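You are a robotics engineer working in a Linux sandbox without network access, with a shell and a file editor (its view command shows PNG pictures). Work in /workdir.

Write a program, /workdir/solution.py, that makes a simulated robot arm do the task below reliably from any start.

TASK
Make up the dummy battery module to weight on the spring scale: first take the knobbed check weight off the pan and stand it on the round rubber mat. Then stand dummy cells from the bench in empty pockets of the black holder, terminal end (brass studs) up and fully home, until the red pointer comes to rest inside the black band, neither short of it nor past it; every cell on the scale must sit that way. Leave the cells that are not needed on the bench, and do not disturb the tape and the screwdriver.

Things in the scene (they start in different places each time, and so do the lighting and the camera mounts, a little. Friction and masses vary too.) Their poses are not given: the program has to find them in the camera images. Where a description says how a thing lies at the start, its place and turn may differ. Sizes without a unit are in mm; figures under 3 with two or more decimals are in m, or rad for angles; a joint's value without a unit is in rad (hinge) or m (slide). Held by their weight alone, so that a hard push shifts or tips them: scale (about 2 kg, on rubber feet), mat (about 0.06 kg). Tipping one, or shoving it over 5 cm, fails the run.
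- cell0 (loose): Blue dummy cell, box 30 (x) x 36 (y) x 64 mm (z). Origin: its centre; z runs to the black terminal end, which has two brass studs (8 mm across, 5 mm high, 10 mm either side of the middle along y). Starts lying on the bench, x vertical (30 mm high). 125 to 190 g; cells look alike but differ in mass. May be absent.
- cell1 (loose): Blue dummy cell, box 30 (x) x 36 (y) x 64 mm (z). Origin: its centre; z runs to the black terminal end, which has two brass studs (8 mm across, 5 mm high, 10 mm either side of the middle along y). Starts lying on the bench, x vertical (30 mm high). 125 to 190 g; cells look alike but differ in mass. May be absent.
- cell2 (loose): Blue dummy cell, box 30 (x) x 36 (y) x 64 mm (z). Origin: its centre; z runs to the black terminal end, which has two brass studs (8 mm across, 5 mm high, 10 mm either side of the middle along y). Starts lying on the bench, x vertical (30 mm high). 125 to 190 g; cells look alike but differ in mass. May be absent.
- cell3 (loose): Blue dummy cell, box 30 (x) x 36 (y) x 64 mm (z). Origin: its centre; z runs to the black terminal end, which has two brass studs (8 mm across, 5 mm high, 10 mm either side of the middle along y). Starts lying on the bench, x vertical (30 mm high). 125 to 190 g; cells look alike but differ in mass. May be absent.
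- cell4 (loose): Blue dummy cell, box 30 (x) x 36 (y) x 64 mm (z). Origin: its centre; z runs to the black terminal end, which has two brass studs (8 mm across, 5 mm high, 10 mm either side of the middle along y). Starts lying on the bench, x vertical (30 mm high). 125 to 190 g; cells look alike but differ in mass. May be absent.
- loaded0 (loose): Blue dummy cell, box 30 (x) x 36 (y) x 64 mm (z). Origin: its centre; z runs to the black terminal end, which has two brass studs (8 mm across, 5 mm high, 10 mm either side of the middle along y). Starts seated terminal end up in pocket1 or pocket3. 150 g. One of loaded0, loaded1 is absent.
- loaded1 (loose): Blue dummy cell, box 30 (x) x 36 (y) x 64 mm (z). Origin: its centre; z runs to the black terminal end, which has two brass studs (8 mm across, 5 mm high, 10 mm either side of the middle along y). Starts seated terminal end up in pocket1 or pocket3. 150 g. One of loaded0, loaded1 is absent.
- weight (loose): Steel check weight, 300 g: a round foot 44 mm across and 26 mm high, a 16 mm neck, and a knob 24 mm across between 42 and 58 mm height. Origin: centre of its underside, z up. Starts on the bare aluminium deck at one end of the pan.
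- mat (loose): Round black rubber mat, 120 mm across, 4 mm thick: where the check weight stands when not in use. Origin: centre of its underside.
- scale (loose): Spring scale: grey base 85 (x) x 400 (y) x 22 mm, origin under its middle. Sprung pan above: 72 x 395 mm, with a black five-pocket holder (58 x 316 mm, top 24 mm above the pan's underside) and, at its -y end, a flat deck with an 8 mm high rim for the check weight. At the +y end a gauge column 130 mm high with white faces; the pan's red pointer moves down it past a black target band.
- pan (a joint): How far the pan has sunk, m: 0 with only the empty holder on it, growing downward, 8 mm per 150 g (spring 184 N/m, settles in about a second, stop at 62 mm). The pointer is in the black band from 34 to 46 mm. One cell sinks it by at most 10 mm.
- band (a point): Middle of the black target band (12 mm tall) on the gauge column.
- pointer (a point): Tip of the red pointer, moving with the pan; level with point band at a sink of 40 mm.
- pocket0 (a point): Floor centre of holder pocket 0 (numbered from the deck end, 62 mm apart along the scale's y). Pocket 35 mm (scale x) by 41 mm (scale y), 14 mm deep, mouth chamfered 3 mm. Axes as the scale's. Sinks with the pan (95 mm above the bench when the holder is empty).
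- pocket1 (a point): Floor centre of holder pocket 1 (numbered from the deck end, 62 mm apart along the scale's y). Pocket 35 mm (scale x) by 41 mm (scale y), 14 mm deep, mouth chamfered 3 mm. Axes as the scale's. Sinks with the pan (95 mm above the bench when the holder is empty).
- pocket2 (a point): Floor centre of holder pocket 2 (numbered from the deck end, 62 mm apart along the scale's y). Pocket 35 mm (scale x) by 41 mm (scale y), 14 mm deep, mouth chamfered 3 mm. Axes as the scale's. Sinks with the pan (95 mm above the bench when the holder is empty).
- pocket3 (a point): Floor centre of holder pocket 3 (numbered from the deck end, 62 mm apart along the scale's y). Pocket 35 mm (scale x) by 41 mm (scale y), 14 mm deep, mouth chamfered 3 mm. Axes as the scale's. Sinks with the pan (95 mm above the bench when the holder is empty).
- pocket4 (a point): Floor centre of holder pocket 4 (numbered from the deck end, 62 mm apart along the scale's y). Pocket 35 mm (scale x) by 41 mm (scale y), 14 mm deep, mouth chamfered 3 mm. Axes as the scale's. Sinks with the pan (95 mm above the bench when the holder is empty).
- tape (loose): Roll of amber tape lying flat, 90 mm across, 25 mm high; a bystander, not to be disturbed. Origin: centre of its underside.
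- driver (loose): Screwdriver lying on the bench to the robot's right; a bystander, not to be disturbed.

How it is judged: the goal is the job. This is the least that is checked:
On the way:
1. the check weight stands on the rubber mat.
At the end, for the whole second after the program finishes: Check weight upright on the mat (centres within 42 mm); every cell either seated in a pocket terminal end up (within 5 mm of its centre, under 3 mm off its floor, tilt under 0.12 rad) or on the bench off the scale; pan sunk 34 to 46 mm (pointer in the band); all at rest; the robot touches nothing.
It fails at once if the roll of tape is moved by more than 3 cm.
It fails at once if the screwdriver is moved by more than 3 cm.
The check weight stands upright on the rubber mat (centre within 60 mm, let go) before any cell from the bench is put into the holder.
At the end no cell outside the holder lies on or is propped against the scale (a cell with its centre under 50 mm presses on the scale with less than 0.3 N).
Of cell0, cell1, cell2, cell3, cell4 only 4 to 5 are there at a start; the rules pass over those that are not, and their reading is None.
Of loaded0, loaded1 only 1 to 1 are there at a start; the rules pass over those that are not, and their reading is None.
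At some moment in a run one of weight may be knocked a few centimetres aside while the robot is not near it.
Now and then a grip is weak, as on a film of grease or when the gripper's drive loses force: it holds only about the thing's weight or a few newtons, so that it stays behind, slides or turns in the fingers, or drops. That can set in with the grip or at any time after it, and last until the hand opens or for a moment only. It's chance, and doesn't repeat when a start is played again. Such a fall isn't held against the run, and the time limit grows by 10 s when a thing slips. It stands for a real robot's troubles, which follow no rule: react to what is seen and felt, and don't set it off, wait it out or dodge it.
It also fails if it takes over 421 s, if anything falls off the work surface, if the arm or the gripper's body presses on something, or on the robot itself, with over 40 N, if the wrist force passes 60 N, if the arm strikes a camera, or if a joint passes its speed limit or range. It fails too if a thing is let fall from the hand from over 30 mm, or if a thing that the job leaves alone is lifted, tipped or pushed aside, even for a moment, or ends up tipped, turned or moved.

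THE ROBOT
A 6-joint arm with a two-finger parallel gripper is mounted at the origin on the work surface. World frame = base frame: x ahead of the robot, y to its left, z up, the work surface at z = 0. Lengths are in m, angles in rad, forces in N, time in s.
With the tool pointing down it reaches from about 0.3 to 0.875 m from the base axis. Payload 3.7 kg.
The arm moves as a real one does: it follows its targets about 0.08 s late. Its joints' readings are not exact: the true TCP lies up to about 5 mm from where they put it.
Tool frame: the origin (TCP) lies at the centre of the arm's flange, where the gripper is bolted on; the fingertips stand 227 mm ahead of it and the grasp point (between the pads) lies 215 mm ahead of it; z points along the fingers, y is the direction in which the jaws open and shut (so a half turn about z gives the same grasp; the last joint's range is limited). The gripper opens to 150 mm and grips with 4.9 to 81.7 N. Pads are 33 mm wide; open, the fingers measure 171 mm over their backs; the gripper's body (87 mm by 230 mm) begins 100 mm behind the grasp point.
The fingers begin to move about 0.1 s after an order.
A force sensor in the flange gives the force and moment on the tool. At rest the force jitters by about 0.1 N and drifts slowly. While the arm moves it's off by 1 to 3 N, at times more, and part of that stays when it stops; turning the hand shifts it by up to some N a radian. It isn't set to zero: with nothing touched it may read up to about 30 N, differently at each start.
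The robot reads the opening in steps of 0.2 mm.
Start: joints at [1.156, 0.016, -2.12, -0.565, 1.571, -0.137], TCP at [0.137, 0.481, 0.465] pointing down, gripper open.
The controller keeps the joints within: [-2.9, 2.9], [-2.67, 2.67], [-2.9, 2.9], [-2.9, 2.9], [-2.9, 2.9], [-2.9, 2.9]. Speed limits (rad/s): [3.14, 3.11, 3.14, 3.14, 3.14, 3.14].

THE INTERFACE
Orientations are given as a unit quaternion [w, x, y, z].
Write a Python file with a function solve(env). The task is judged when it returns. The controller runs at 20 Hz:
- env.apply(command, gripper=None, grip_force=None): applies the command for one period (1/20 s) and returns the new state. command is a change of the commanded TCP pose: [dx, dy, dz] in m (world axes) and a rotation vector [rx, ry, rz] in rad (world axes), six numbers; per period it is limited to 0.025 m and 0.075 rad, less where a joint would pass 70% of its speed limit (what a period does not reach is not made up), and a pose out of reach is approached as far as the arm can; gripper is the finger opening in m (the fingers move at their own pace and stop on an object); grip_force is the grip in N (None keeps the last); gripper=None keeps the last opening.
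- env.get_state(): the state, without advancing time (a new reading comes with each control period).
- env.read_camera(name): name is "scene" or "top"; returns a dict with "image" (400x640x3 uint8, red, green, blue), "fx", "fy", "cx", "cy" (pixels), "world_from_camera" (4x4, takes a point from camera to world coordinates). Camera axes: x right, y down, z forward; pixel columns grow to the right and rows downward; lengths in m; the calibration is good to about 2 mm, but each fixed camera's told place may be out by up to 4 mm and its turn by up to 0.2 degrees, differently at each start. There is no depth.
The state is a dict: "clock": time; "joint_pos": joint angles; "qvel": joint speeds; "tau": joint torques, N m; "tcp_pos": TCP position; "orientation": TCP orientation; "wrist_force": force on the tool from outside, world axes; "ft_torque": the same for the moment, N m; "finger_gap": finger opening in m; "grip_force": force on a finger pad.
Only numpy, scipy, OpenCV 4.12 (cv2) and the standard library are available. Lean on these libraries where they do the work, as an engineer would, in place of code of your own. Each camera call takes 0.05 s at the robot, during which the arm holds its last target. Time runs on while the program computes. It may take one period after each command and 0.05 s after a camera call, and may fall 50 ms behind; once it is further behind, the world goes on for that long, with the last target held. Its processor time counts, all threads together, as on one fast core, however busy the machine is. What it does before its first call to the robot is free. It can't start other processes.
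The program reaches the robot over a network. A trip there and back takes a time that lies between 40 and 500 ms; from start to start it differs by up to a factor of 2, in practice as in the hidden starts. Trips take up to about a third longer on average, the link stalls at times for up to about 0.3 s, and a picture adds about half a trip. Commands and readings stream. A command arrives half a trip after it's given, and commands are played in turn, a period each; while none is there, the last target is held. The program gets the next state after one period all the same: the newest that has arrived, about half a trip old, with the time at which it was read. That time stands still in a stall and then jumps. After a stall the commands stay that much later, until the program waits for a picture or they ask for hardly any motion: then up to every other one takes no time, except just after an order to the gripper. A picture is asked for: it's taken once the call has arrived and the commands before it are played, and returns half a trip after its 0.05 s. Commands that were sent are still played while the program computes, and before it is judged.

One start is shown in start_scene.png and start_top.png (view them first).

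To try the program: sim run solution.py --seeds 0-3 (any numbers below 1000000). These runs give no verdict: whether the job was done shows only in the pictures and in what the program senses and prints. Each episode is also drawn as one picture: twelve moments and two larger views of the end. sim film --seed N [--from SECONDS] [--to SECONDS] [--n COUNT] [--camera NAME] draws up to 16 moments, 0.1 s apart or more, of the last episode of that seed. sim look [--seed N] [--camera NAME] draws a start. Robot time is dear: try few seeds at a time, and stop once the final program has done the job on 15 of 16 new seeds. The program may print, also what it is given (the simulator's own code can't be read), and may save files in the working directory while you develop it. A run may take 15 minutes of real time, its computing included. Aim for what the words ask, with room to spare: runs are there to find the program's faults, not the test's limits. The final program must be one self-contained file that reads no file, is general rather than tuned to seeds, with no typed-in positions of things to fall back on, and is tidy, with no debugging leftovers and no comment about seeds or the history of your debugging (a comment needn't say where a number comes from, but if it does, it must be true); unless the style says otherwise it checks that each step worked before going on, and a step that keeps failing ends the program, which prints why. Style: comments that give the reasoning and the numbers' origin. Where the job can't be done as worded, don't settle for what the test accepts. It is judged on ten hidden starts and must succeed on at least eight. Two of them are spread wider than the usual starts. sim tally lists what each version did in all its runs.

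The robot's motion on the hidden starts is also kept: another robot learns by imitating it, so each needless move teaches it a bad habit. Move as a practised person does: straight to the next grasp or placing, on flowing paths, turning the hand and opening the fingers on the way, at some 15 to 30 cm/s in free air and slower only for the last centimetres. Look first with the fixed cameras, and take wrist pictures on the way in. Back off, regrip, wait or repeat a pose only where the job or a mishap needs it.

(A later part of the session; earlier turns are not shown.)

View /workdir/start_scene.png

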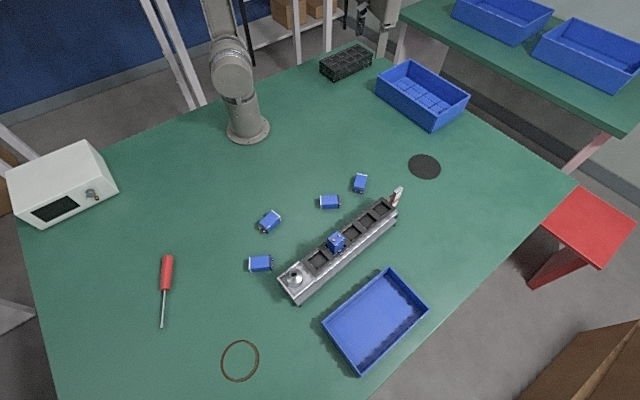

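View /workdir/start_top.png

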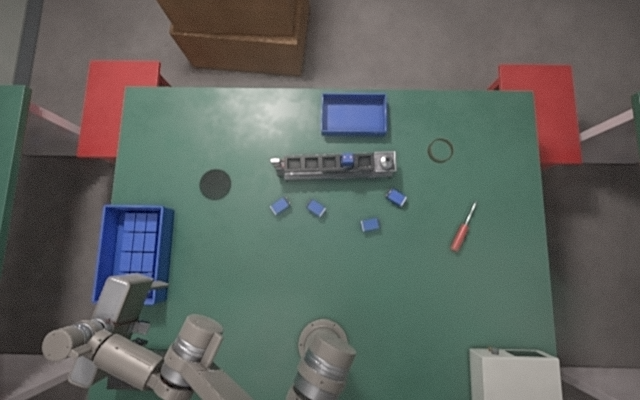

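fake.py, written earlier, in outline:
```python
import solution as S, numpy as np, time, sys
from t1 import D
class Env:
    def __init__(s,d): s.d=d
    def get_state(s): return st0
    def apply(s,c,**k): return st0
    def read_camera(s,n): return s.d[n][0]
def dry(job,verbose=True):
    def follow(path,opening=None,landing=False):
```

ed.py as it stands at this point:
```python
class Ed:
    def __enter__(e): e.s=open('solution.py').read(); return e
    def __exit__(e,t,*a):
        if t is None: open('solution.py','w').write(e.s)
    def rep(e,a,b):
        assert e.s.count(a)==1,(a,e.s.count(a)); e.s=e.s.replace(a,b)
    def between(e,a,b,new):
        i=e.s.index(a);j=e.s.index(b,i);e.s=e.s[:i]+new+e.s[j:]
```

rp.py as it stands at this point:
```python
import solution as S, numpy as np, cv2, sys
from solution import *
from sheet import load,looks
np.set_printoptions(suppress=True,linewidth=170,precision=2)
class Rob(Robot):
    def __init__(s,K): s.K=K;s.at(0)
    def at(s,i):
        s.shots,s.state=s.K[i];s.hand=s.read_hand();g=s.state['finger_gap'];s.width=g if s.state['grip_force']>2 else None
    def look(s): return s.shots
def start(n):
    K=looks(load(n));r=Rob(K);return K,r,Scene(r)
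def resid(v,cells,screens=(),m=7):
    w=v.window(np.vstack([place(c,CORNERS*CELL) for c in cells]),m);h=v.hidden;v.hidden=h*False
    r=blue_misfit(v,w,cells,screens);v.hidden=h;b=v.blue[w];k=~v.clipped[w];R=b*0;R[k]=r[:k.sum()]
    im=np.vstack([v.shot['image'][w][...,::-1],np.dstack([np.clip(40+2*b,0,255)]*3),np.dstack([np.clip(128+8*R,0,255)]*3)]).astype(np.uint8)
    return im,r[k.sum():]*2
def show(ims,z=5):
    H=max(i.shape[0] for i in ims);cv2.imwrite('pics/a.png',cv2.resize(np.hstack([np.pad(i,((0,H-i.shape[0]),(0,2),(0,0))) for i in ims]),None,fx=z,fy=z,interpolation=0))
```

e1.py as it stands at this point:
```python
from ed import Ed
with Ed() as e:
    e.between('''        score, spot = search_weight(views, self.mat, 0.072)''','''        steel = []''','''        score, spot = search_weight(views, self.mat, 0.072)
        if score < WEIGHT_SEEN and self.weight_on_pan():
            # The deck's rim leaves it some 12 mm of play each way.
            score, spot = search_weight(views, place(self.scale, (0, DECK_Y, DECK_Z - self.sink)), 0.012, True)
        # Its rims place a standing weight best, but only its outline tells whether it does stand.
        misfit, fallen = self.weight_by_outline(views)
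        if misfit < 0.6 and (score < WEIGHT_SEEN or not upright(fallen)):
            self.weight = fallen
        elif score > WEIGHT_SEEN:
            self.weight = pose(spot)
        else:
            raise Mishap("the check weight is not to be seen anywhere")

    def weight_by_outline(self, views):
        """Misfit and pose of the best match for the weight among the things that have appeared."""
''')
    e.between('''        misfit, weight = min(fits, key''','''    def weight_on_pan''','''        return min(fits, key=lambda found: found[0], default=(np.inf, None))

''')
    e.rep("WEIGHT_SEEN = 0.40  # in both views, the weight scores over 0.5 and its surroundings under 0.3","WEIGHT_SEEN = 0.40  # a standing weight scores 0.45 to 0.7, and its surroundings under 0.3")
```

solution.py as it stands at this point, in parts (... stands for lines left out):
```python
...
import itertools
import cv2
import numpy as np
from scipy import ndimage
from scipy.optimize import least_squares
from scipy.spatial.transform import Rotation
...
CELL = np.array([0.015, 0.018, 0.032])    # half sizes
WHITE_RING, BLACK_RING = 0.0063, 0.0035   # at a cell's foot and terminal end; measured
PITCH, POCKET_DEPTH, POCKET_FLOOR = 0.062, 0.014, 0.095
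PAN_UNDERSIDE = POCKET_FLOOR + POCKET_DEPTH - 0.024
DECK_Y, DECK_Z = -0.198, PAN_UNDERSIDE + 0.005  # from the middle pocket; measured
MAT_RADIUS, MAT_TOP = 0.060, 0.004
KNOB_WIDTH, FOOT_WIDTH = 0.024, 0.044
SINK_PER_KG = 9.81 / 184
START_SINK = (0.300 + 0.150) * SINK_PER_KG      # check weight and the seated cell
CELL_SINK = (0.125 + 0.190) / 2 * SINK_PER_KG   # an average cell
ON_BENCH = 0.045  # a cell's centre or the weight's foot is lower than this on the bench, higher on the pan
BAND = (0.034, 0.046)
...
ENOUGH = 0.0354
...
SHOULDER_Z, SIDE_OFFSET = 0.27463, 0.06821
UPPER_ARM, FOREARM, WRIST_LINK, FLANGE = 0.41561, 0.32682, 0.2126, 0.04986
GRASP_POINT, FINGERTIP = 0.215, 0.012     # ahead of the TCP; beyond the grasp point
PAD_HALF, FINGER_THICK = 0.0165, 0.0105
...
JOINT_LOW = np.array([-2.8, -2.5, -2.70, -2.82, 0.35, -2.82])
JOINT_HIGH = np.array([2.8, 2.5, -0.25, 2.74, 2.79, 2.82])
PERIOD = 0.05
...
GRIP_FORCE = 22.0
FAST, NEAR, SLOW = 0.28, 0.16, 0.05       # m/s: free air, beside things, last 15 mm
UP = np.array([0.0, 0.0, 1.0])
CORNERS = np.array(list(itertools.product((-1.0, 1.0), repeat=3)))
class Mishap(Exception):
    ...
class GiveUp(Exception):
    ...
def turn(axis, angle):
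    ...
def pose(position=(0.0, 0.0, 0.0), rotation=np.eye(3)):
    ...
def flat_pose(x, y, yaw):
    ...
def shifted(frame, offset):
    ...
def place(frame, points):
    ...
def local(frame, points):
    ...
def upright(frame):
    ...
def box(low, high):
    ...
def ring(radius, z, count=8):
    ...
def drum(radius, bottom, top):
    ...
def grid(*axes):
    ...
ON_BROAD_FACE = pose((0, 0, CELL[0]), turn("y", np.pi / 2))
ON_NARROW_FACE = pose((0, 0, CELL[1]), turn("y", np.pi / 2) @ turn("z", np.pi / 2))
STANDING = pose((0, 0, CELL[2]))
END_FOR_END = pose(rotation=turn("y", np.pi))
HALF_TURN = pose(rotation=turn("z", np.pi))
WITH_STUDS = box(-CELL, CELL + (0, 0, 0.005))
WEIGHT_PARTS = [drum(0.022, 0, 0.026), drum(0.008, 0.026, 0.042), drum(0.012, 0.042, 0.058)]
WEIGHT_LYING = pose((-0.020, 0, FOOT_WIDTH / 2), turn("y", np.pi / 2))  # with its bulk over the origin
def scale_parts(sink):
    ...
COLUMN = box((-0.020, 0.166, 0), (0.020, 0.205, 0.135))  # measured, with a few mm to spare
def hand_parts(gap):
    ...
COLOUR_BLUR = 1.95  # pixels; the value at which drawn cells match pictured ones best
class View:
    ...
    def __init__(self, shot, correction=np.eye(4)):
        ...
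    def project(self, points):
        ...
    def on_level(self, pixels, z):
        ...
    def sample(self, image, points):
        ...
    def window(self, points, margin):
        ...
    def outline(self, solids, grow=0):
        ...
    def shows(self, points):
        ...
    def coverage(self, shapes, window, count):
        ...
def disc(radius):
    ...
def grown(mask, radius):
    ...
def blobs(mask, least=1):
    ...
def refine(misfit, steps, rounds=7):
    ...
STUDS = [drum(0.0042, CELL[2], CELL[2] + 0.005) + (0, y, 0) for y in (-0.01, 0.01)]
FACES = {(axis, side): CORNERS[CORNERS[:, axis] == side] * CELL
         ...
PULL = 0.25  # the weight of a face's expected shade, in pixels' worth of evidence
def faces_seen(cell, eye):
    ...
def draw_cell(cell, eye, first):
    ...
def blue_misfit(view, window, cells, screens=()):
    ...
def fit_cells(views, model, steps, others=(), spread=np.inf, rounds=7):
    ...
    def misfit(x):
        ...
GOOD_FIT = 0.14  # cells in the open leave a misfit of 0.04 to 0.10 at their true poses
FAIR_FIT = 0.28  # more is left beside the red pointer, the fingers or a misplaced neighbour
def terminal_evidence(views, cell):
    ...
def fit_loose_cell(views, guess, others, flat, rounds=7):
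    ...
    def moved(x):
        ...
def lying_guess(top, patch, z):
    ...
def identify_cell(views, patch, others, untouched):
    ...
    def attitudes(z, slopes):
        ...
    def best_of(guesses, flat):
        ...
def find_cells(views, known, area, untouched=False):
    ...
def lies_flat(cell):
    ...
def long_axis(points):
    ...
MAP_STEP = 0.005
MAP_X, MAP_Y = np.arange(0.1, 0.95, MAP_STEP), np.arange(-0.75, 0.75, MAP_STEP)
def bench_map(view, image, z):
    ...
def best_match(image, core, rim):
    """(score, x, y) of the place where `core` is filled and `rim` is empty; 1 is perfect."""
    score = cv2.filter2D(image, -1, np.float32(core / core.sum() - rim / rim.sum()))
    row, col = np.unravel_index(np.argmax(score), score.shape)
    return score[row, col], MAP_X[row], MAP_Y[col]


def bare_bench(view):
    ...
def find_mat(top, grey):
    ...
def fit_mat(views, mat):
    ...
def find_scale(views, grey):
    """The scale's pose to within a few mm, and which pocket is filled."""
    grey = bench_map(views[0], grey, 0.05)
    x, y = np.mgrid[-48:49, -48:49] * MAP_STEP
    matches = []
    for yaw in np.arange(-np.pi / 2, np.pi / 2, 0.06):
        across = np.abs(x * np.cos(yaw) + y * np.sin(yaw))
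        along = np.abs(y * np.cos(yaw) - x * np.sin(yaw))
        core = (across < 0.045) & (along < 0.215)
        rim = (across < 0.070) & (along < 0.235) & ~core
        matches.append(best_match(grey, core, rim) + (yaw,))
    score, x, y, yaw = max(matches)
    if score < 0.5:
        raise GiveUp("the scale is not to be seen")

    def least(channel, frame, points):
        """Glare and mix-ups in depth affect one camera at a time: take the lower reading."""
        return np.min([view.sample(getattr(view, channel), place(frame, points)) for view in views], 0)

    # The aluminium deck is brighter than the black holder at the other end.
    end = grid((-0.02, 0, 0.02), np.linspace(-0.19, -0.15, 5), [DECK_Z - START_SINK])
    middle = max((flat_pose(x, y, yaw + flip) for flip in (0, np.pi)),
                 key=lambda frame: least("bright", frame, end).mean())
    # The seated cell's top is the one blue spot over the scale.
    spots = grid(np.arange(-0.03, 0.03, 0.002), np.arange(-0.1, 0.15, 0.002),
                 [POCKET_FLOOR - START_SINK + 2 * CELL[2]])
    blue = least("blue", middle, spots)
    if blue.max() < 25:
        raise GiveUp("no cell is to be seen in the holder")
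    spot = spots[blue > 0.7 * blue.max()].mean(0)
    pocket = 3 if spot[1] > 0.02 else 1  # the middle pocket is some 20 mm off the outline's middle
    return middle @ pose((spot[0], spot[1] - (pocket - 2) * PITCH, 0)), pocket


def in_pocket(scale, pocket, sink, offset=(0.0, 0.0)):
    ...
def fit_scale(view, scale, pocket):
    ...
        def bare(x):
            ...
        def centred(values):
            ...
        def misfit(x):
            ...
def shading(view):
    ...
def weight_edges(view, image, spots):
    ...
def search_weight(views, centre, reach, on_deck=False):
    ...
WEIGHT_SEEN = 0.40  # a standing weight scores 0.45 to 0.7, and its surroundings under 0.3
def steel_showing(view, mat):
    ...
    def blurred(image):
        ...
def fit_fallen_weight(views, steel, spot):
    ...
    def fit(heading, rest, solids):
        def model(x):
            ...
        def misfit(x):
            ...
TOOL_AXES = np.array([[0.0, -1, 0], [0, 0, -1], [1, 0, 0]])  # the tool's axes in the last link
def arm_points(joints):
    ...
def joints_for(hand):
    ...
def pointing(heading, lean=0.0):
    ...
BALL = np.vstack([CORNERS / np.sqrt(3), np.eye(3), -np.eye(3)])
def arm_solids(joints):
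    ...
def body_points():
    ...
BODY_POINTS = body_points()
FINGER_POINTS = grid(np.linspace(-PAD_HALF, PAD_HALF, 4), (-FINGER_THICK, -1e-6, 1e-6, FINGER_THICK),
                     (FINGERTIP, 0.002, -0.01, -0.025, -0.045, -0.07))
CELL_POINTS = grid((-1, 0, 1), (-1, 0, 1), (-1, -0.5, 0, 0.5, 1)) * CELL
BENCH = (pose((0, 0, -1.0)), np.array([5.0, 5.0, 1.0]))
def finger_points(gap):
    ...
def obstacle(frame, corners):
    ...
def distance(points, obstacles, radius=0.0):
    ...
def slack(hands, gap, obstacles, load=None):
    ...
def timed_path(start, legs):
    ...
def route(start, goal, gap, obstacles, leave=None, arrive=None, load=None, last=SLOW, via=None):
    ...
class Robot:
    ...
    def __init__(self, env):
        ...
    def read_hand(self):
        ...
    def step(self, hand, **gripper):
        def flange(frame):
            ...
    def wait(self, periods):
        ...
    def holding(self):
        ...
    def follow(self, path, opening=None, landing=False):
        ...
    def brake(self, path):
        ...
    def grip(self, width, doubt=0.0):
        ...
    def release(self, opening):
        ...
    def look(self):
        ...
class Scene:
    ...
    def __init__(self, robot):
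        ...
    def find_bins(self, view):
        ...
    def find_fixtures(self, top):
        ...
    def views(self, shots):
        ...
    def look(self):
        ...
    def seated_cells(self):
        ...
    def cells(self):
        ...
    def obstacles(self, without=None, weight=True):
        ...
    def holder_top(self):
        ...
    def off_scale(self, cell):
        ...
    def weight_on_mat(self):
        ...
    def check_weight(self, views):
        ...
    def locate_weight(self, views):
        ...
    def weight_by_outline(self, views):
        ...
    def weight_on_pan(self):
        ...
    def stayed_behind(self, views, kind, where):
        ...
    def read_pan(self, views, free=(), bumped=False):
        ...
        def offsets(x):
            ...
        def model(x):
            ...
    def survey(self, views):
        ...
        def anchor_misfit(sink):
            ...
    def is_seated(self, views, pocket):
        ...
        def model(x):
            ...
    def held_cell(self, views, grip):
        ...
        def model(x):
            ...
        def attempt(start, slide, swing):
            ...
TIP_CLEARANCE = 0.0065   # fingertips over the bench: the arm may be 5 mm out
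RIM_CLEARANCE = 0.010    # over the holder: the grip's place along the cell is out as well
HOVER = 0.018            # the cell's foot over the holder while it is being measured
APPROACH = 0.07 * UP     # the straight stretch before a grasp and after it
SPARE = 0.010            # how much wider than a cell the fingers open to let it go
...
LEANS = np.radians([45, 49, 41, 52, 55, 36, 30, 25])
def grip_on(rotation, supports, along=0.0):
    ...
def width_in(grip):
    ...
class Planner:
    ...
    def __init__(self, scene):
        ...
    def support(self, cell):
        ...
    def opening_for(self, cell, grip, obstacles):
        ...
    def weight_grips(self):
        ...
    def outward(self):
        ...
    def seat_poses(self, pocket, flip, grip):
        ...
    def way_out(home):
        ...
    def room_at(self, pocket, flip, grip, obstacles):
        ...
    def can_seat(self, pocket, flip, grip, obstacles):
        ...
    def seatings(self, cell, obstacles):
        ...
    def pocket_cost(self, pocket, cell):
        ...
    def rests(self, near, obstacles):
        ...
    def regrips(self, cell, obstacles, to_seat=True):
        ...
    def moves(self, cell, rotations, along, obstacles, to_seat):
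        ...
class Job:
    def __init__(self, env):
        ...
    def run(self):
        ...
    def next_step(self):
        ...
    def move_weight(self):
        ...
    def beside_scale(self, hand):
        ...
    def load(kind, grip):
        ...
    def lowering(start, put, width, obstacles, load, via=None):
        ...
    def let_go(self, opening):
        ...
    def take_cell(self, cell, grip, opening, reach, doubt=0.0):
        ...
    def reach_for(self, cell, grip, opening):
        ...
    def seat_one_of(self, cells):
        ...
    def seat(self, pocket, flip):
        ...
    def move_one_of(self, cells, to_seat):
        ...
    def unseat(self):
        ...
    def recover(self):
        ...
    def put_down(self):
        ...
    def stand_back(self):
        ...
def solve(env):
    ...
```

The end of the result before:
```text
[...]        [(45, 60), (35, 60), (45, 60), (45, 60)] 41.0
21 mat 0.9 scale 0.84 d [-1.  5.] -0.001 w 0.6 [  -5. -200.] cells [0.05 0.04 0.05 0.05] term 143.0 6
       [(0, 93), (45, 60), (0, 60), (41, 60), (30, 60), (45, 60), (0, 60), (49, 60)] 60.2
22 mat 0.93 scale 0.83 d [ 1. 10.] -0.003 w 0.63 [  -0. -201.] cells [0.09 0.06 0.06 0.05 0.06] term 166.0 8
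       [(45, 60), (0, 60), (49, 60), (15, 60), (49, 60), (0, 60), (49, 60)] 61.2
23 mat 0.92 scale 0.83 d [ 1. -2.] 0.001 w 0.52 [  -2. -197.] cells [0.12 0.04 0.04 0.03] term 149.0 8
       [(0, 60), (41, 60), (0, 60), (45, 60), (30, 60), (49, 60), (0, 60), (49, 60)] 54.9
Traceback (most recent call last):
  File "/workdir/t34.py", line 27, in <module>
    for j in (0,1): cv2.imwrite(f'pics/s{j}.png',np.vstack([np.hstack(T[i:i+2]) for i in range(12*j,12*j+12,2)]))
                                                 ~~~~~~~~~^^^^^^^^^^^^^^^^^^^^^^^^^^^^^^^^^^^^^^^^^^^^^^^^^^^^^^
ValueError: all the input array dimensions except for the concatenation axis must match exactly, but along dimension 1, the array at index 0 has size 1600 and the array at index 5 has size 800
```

```bash
cd /workdir && cat > t35.py <<'E'
from fake import *
import glob,pickle,cv2
d=pickle.load(open(sorted(glob.glob('st/*.pkl'))[8],'rb'))
V=[S.View(d[n][0]) for n in('top','scene')]
bare=S.bare_bench(V[0]);grey=np.float32(~bare&(V[0].blue<30))
ob=S.best_match;L=[]
def bm(*a): r=ob(*a);L.append(r);return r
S.best_match=bm
try:S.find_scale(V,grey)
except S.GiveUp: print(max(L),np.argmax([l[0] for l in L])*.06-1.57)
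g=lambda a:np.dstack([np.clip(a,0,255).astype(np.uint8)]*3)
im=np.vstack([np.hstack([v.shot['image'][60:330,130:500,::-1] for v in V]),np.hstack([g(grey*255)[60:330,130:500],g(V[1].blue*3)[60:330,130:500]])])
cv2.imwrite('pics/a.png',cv2.resize(im,None,fx=2.2,fy=2.2,interpolation=cv2.INTER_CUBIC))
E
python3 t35.py
```

View /workdir/pics/a.png

```text
(np.float32(0.65309936), np.float64(0.9450000000000007), np.float64(0.7450000000000014)) 0.04999999999999982
```

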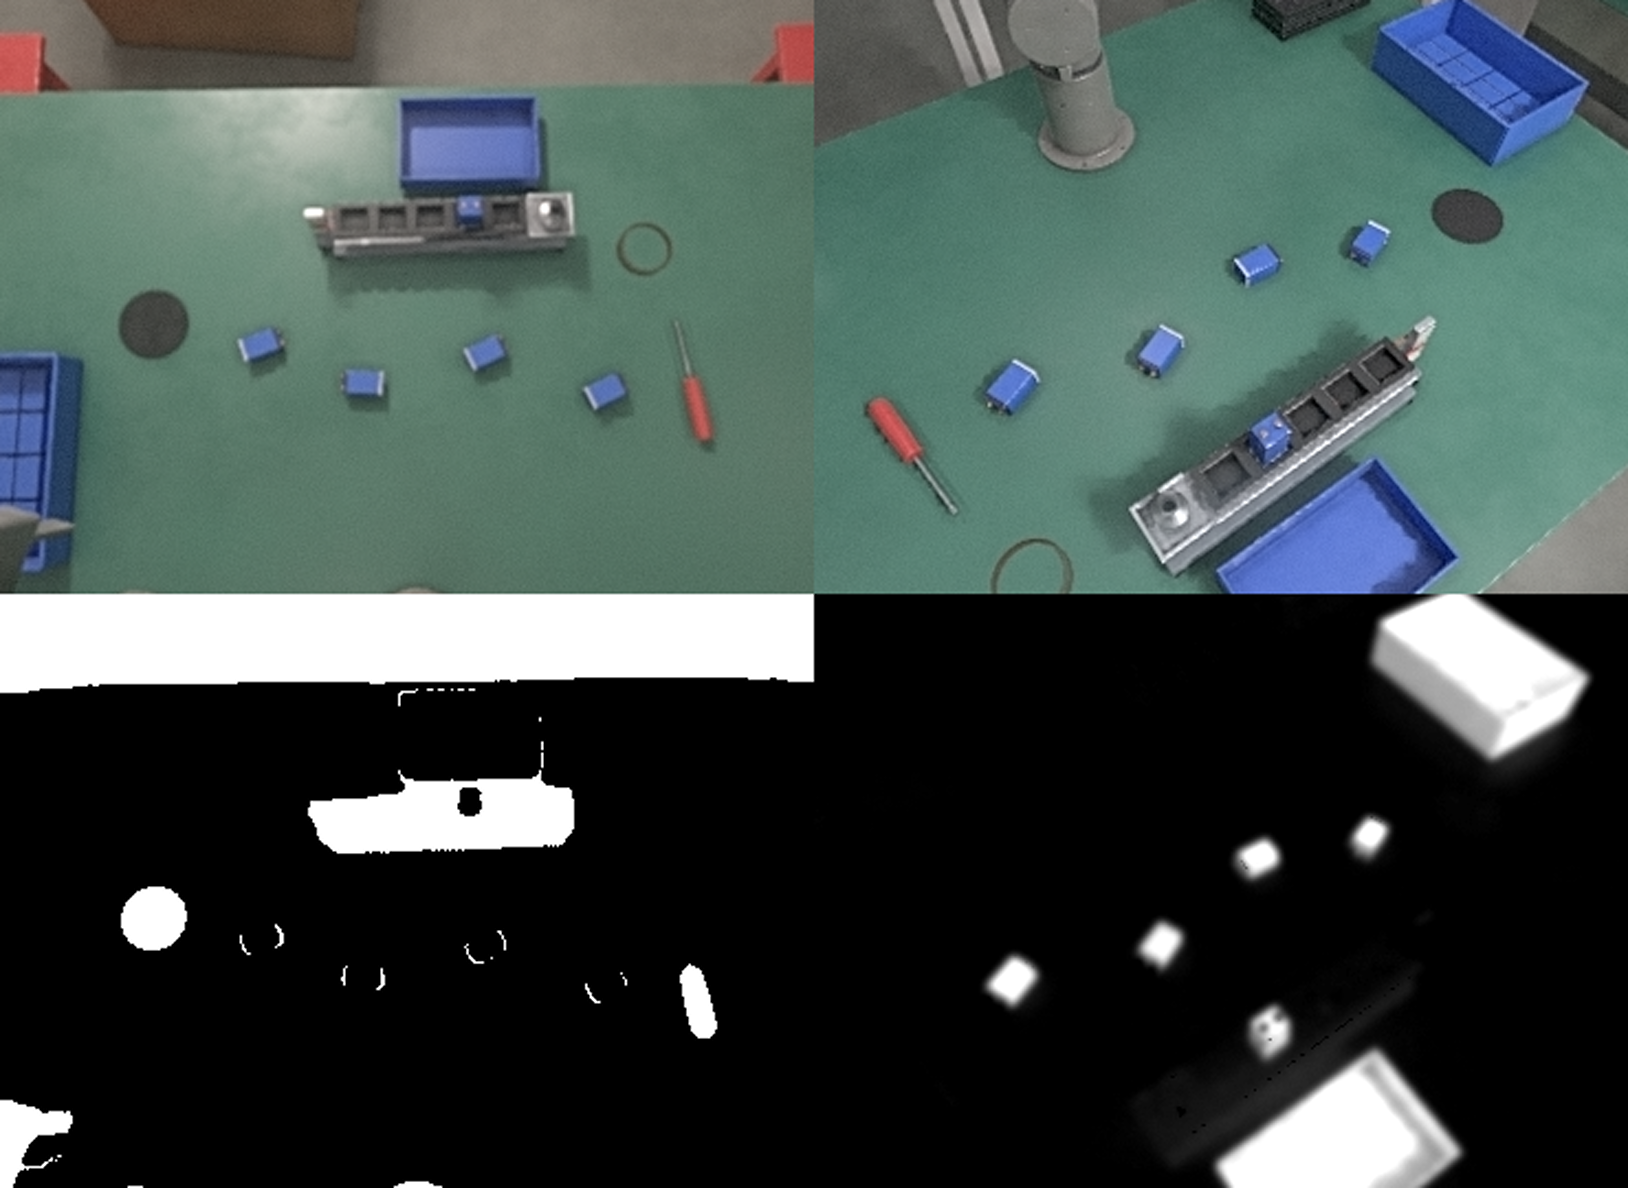

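```bash
cd /workdir && cat > e1.py <<'E'
from ed import Ed
with Ed() as e:
    e.rep("""np.float32(core / core.sum() - rim / rim.sum()))""","""np.float32(core / core.sum() - rim / rim.sum()),
                         borderType=cv2.BORDER_REPLICATE)""")
    e.rep("x, y = np.mgrid[-48:49, -48:49] * MAP_STEP","x, y = np.mgrid[-54:55, -54:55] * MAP_STEP")
    e.rep("""        rim = (across < 0.070) & (along < 0.235) & ~core
""","""        # Seen aslant, its height adds up to 15 mm a side, which counts neither way.
        rim = (across < 0.085) & (along < 0.245) & ((across > 0.060) | (along > 0.225))
""")
    e.rep("""        score, spot = search_weight(views, self.mat, 0.072)
        if score < WEIGHT_SEEN and self.weight_on_pan():
            # The deck's rim leaves it some 12 mm of play each way.
            score, spot = search_weight(views, place(self.scale, (0, DECK_Y, DECK_Z - self.sink)), 0.012, True)
""","""        score, spot = search_weight(views, self.mat, 0.072)
        if score < WEIGHT_SEEN and self.weight_on_pan():
            # The deck's rim leaves it some 12 mm of play each way.  It shows faintly
            # there, but the sunken pan speaks for it, so half the usual score will do.
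            score, spot = search_weight(views, place(self.scale, (0, DECK_Y, DECK_Z - self.sink)), 0.012, True)
            score *= 2
""")
E
python3 e1.py; sed -i 's/for j in (0,1): cv2.imwrite.*/for j in range(len(T)\/\/12): cv2.imwrite(f"pics\/s{j}.png",np.vstack([np.hstack(T[i:i+2]) for i in range(12*j,12*j+12,2)]))/' t34.py; python3 t34.py | grep -v "^     "; cat > t36.py <<'E'
from rp import *
for n in range(0,22):
    K,r,sc=start(n)
    try: r.at(1)
    except IndexError: continue
    sc.sink=.008;V=sc.look();print(round(search_weight(V,place(sc.scale,(0,DECK_Y,DECK_Z-.008)),.012,True)[0],2),end=' ')
E
python3 t36.py
```

View /workdir/pics/s0.png

```text
0 mat 0.83 scale 0.94 d [ 2. -6.] -0.006 w 0.53 [  -9. -198.] cells [0.05 0.06 0.03 0.04 0.06] term 169.0 8
1 mat 0.93 scale 0.92 d [3. 2.] -0.001 w 0.54 [   0. -192.] cells [0.04 0.05 0.04 0.04 0.04] term 145.0 7
2 mat 0.9 scale 0.89 d [4. 1.] 0.002 w 0.63 [  -2. -195.] cells [0.04 0.04 0.04 0.05] term 164.0 8
3 mat 0.93 scale 0.9 d [-10.  -5.] 0.003 w 0.5 [  -3. -196.] cells [0.04 0.06 0.04 0.06] term 114.0 7
4 mat 0.92 scale 0.91 d [ 1. -7.] 0.001 w 0.48 [  -2. -198.] cells [0.06 0.06 0.05 0.05 0.05] term 176.0 7
5 mat 0.9 scale 0.9 d [-2.  2.] 0.002 w 0.59 [   5. -200.] cells [0.05 0.04 0.05 0.05] term 139.0 8
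6 mat 0.91 scale 0.94 d [-6. -4.] -0.003 w 0.49 [  -3. -195.] cells [0.04 0.04 0.04 0.04 0.05] term 127.0 6
7 mat 0.9 scale 0.92 d [-6.  0.] -0.005 w 0.5 [   7. -194.] cells [0.05 0.05 0.04 0.06] term 136.0 6
8 mat 0.88 scale 0.9 d [3. 7.] 0.002 w 0.52 [  -2. -198.] cells [0.04 0.04 0.04 0.05] term 166.0 6
9 mat 0.91 scale 0.89 d [ 1. 10.] -0.01 w 0.51 [   4. -198.] cells [0.07 0.03 0.05 0.05] term 170.0 6
10 mat 0.91 scale 0.91 d [-2. -6.] 0.001 w 0.55 [  -0. -193.] cells [0.04 0.04 0.04 0.05] term 111.0 7
11 mat 0.92 scale 0.93 d [11. -3.] -0.009 w 0.54 [   1. -193.] cells [0.05 0.06 0.07 0.06 0.08] term 163.0 6
12 mat 0.92 scale 0.92 d [1. 0.] -0.002 w 0.58 [   1. -195.] cells [0.05 0.05 0.04 0.04] term 157.0 6
13 mat 0.9 scale 0.86 d [-4. -3.] -0.002 w 0.6 [   5. -195.] cells [0.04 0.04 0.04 0.04 0.04] term 153.0 6
14 mat 0.93 scale 0.92 d [ -2. -13.] -0.003 w 0.48 [  -5. -198.] cells [0.06 0.06 0.05 0.06 0.03] term 160.0 6
15 mat 0.91 scale 0.93 d [-1.  3.] -0.009 w 0.52 [  -5. -198.] cells [0.04 0.05 0.05 0.06] term 143.0 6
16 mat 0.91 scale 0.91 d [-1. -4.] -0.002 w 0.45 [   6. -194.] cells [0.03 0.05 0.05 0.05 0.04] term 95.0 7
17 mat 0.92 scale 0.81 d [-4.  2.] -0.007 w 0.6 [   7. -192.] cells [0.05 0.05 0.04 0.03 0.04] term 159.0 7
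18 mat 0.83 scale 0.9 d [0. 8.] -0.012 w 0.59 [  -7. -198.] cells [0.05 0.07 0.08 0.07] term 88.0 6
19 mat 0.93 scale 0.9 d [ 6. -1.] -0.012 w 0.58 [   1. -194.] cells [0.06 0.05 0.06 0.07] term 166.0 6
20 mat 0.9 scale 0.89 d [-1. -8.] -0.006 w 0.43 [   8. -198.] cells [0.03 0.05 0.05 0.05] term 145.0 6
21 mat 0.9 scale 0.93 d [-1.  5.] -0.001 w 0.6 [  -5. -200.] cells [0.05 0.04 0.05 0.05] term 143.0 6
22 mat 0.93 scale 0.91 d [ 1. 10.] -0.002 w 0.63 [  -0. -201.] cells [0.09 0.06 0.06 0.05 0.06] term 166.0 8
23 mat 0.92 scale 0.9 d [ 1. -2.] 0.001 w 0.52 [  -2. -197.] cells [0.12 0.04 0.04 0.03] term 149.0 8
0.23 0.24 0.26 0.28 0.29 0.25 0.29 0.26 0.22 0.28 0.26 0.28 0.29 0.21 0.26 0.25 0.28 0.23 0.19 0.19 0.22 0.25
```

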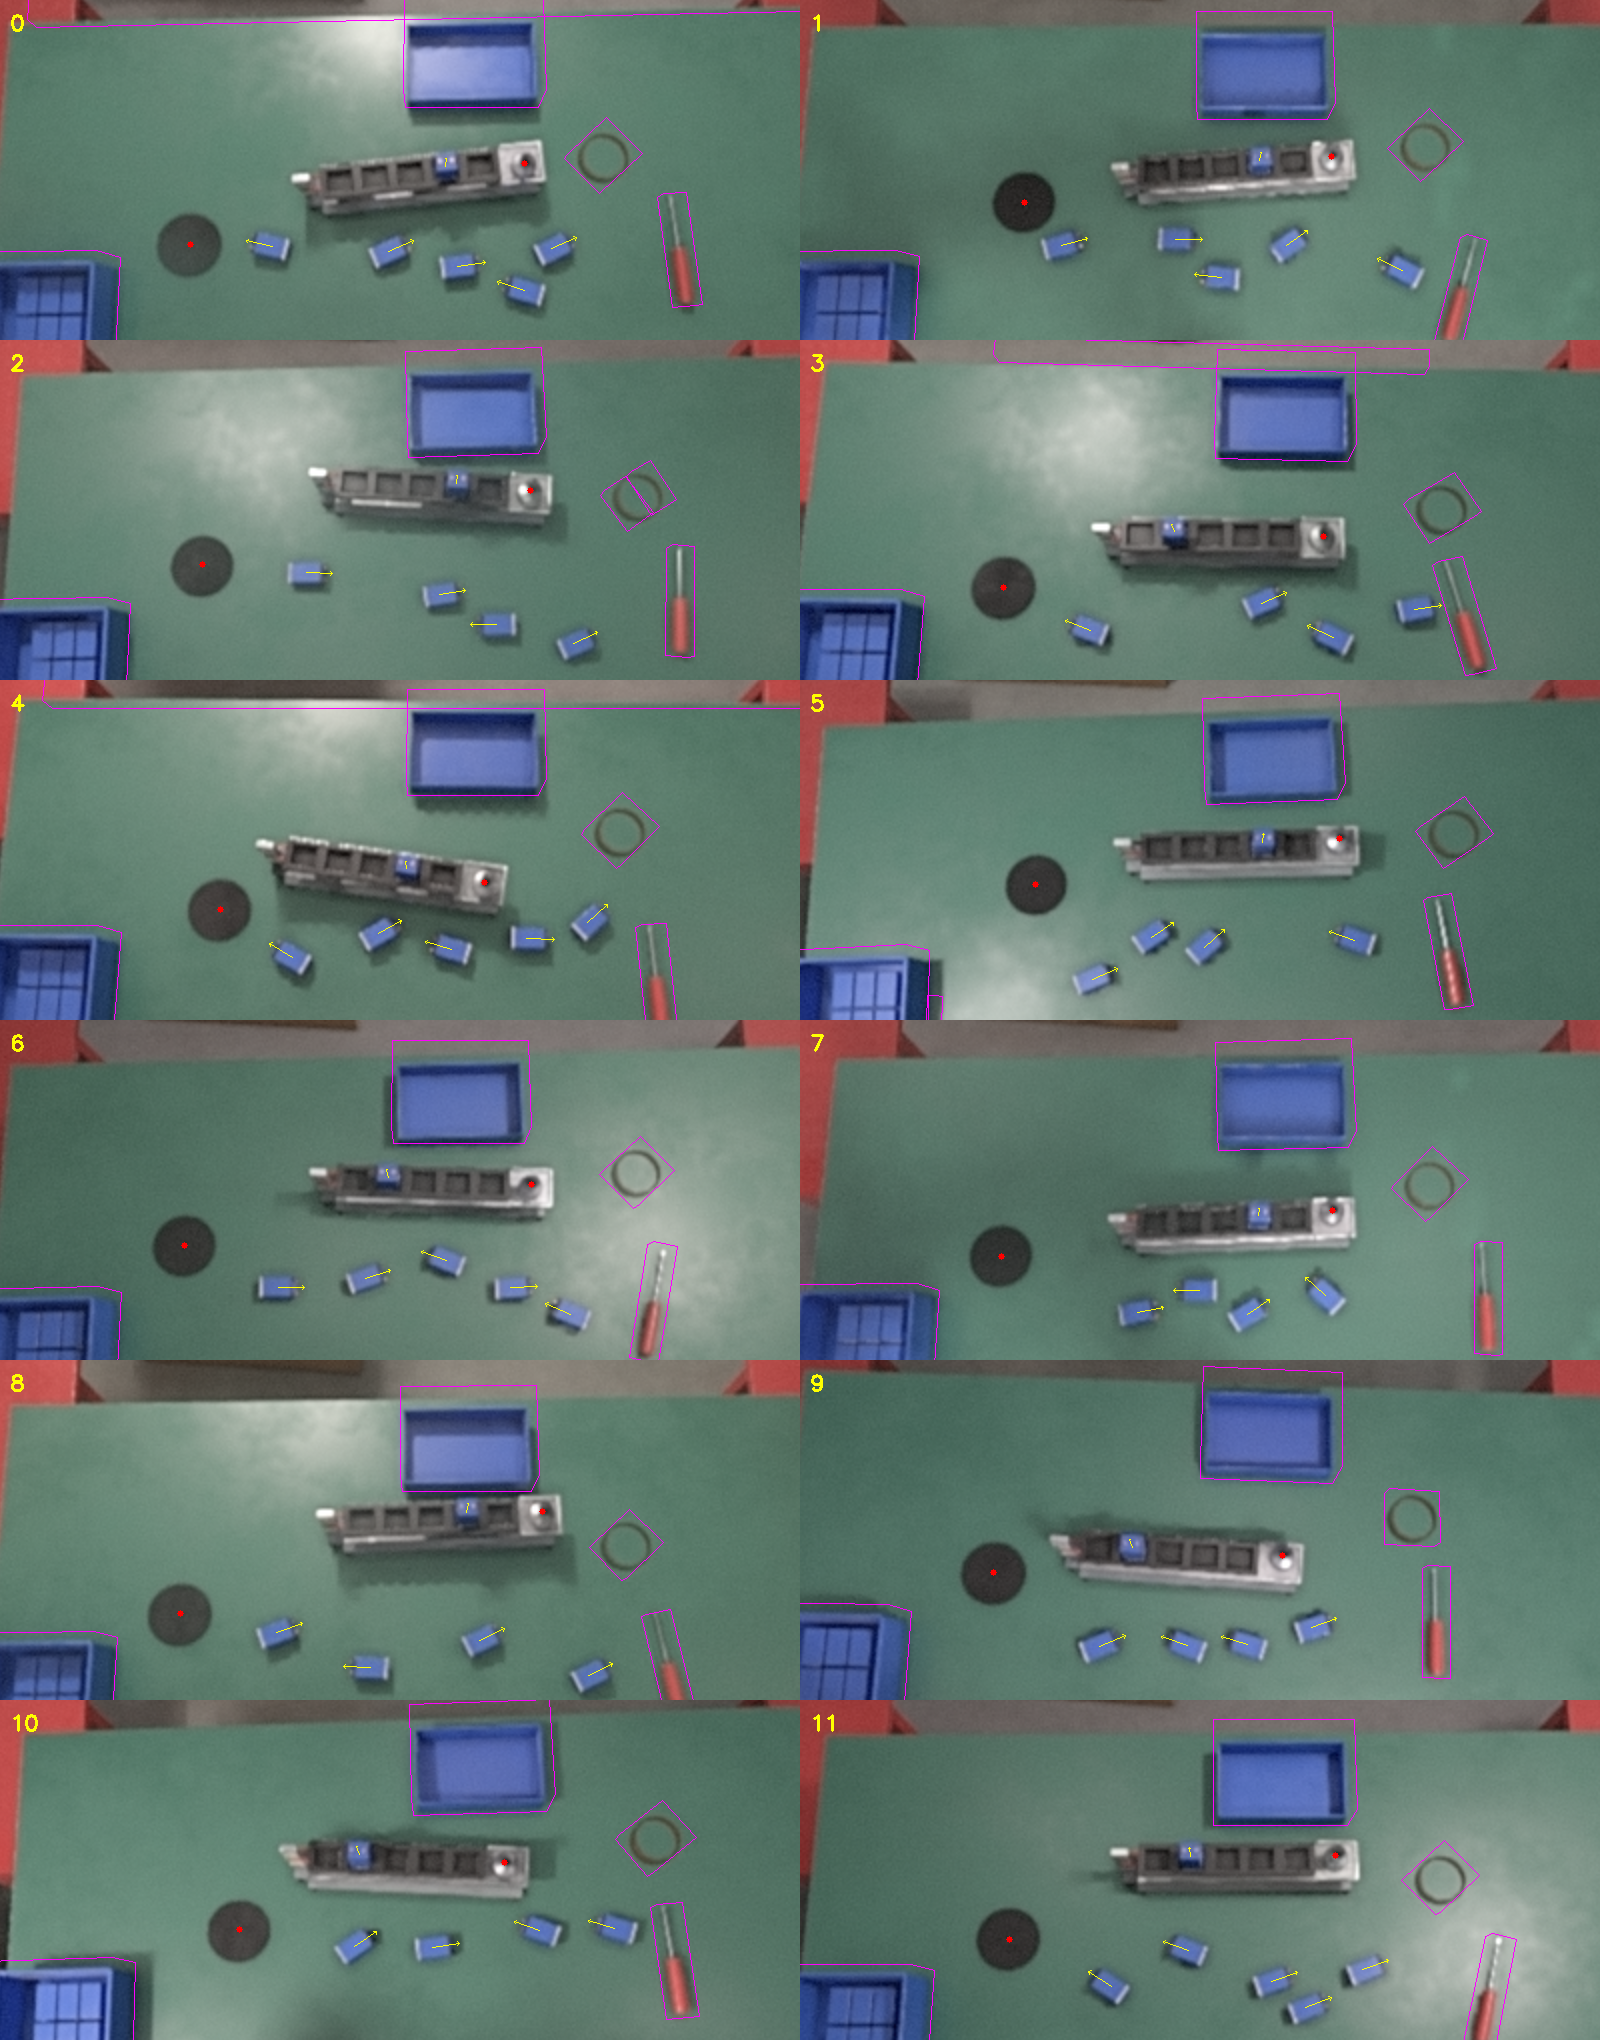

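```bash
cd /workdir && cat > e1.py <<'E'
from ed import Ed
with Ed() as e:
    e.rep("""so half the usual score will do.
""","""so a lower score will do.
""")
    e.rep("            score *= 2\n","            score += 0.1\n")
E
python3 e1.py; cat > t37.py <<'E'
from fake import *
import glob,pickle,copy,itertools
from multiprocessing import Pool
S.print=lambda *a:None
DD=D+[pickle.load(open(f,'rb')) for f in sorted(glob.glob('st/*.pkl'))]
def one(k):
    job=S.Job(Env(DD[k]));sc=job.scene;pl=job.planner;w=sc.weight;sc.weight=S.pose(sc.mat);L=list(sc.loose);A=dict(sc.seated)
    from functools import lru_cache
    @lru_cache(None)
    def best(rem,pk):
        if len(pk)==4: return 0
        res=9
        for i in rem:
            def setup():
                sc.loose=[L[j] for j in rem];sc.seated={**A,**{p:np.zeros(2) for p in pk}};sc.sink=.008+S.CELL_SINK*len(pk)
            setup()
            ok={p for _,_,p,_ in pl.seatings(L[i],sc.obstacles(without=L[i]))}
            for p in range(5):
                if p in A or p in pk: continue
                res=min(res,(p not in ok)+best(tuple(j for j in rem if j!=i),tuple(sorted(pk+(p,)))))
                if res==0: return 0
        return res
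    b=best(tuple(range(len(L))),())
    job=S.Job(Env(DD[k]));ev=dry(job)[0]
    return b,len(ev)-4
if __name__=='__main__':
    R=np.array(Pool(4).map(one,range(len(DD))));print(R.T,R.mean(0))
E
time python3 t37.py
```

```text
[[0 0 1 0 0 0 2 0 2 0 0 0 0 1 0 2 2 2 0 4 0 3 1 0 2 0 2 2 0 0 2 1 0 4 3 3]
 [0 0 1 1 1 0 3 0 2 0 0 0 0 2 0 2 2 2 0 4 0 3 3 0 3 0 2 2 0 0 3 1 0 4 3 4]] [1.08333333 1.33333333]

real	0m38.006s
user	1m57.542s
sys	0m1.029s
```

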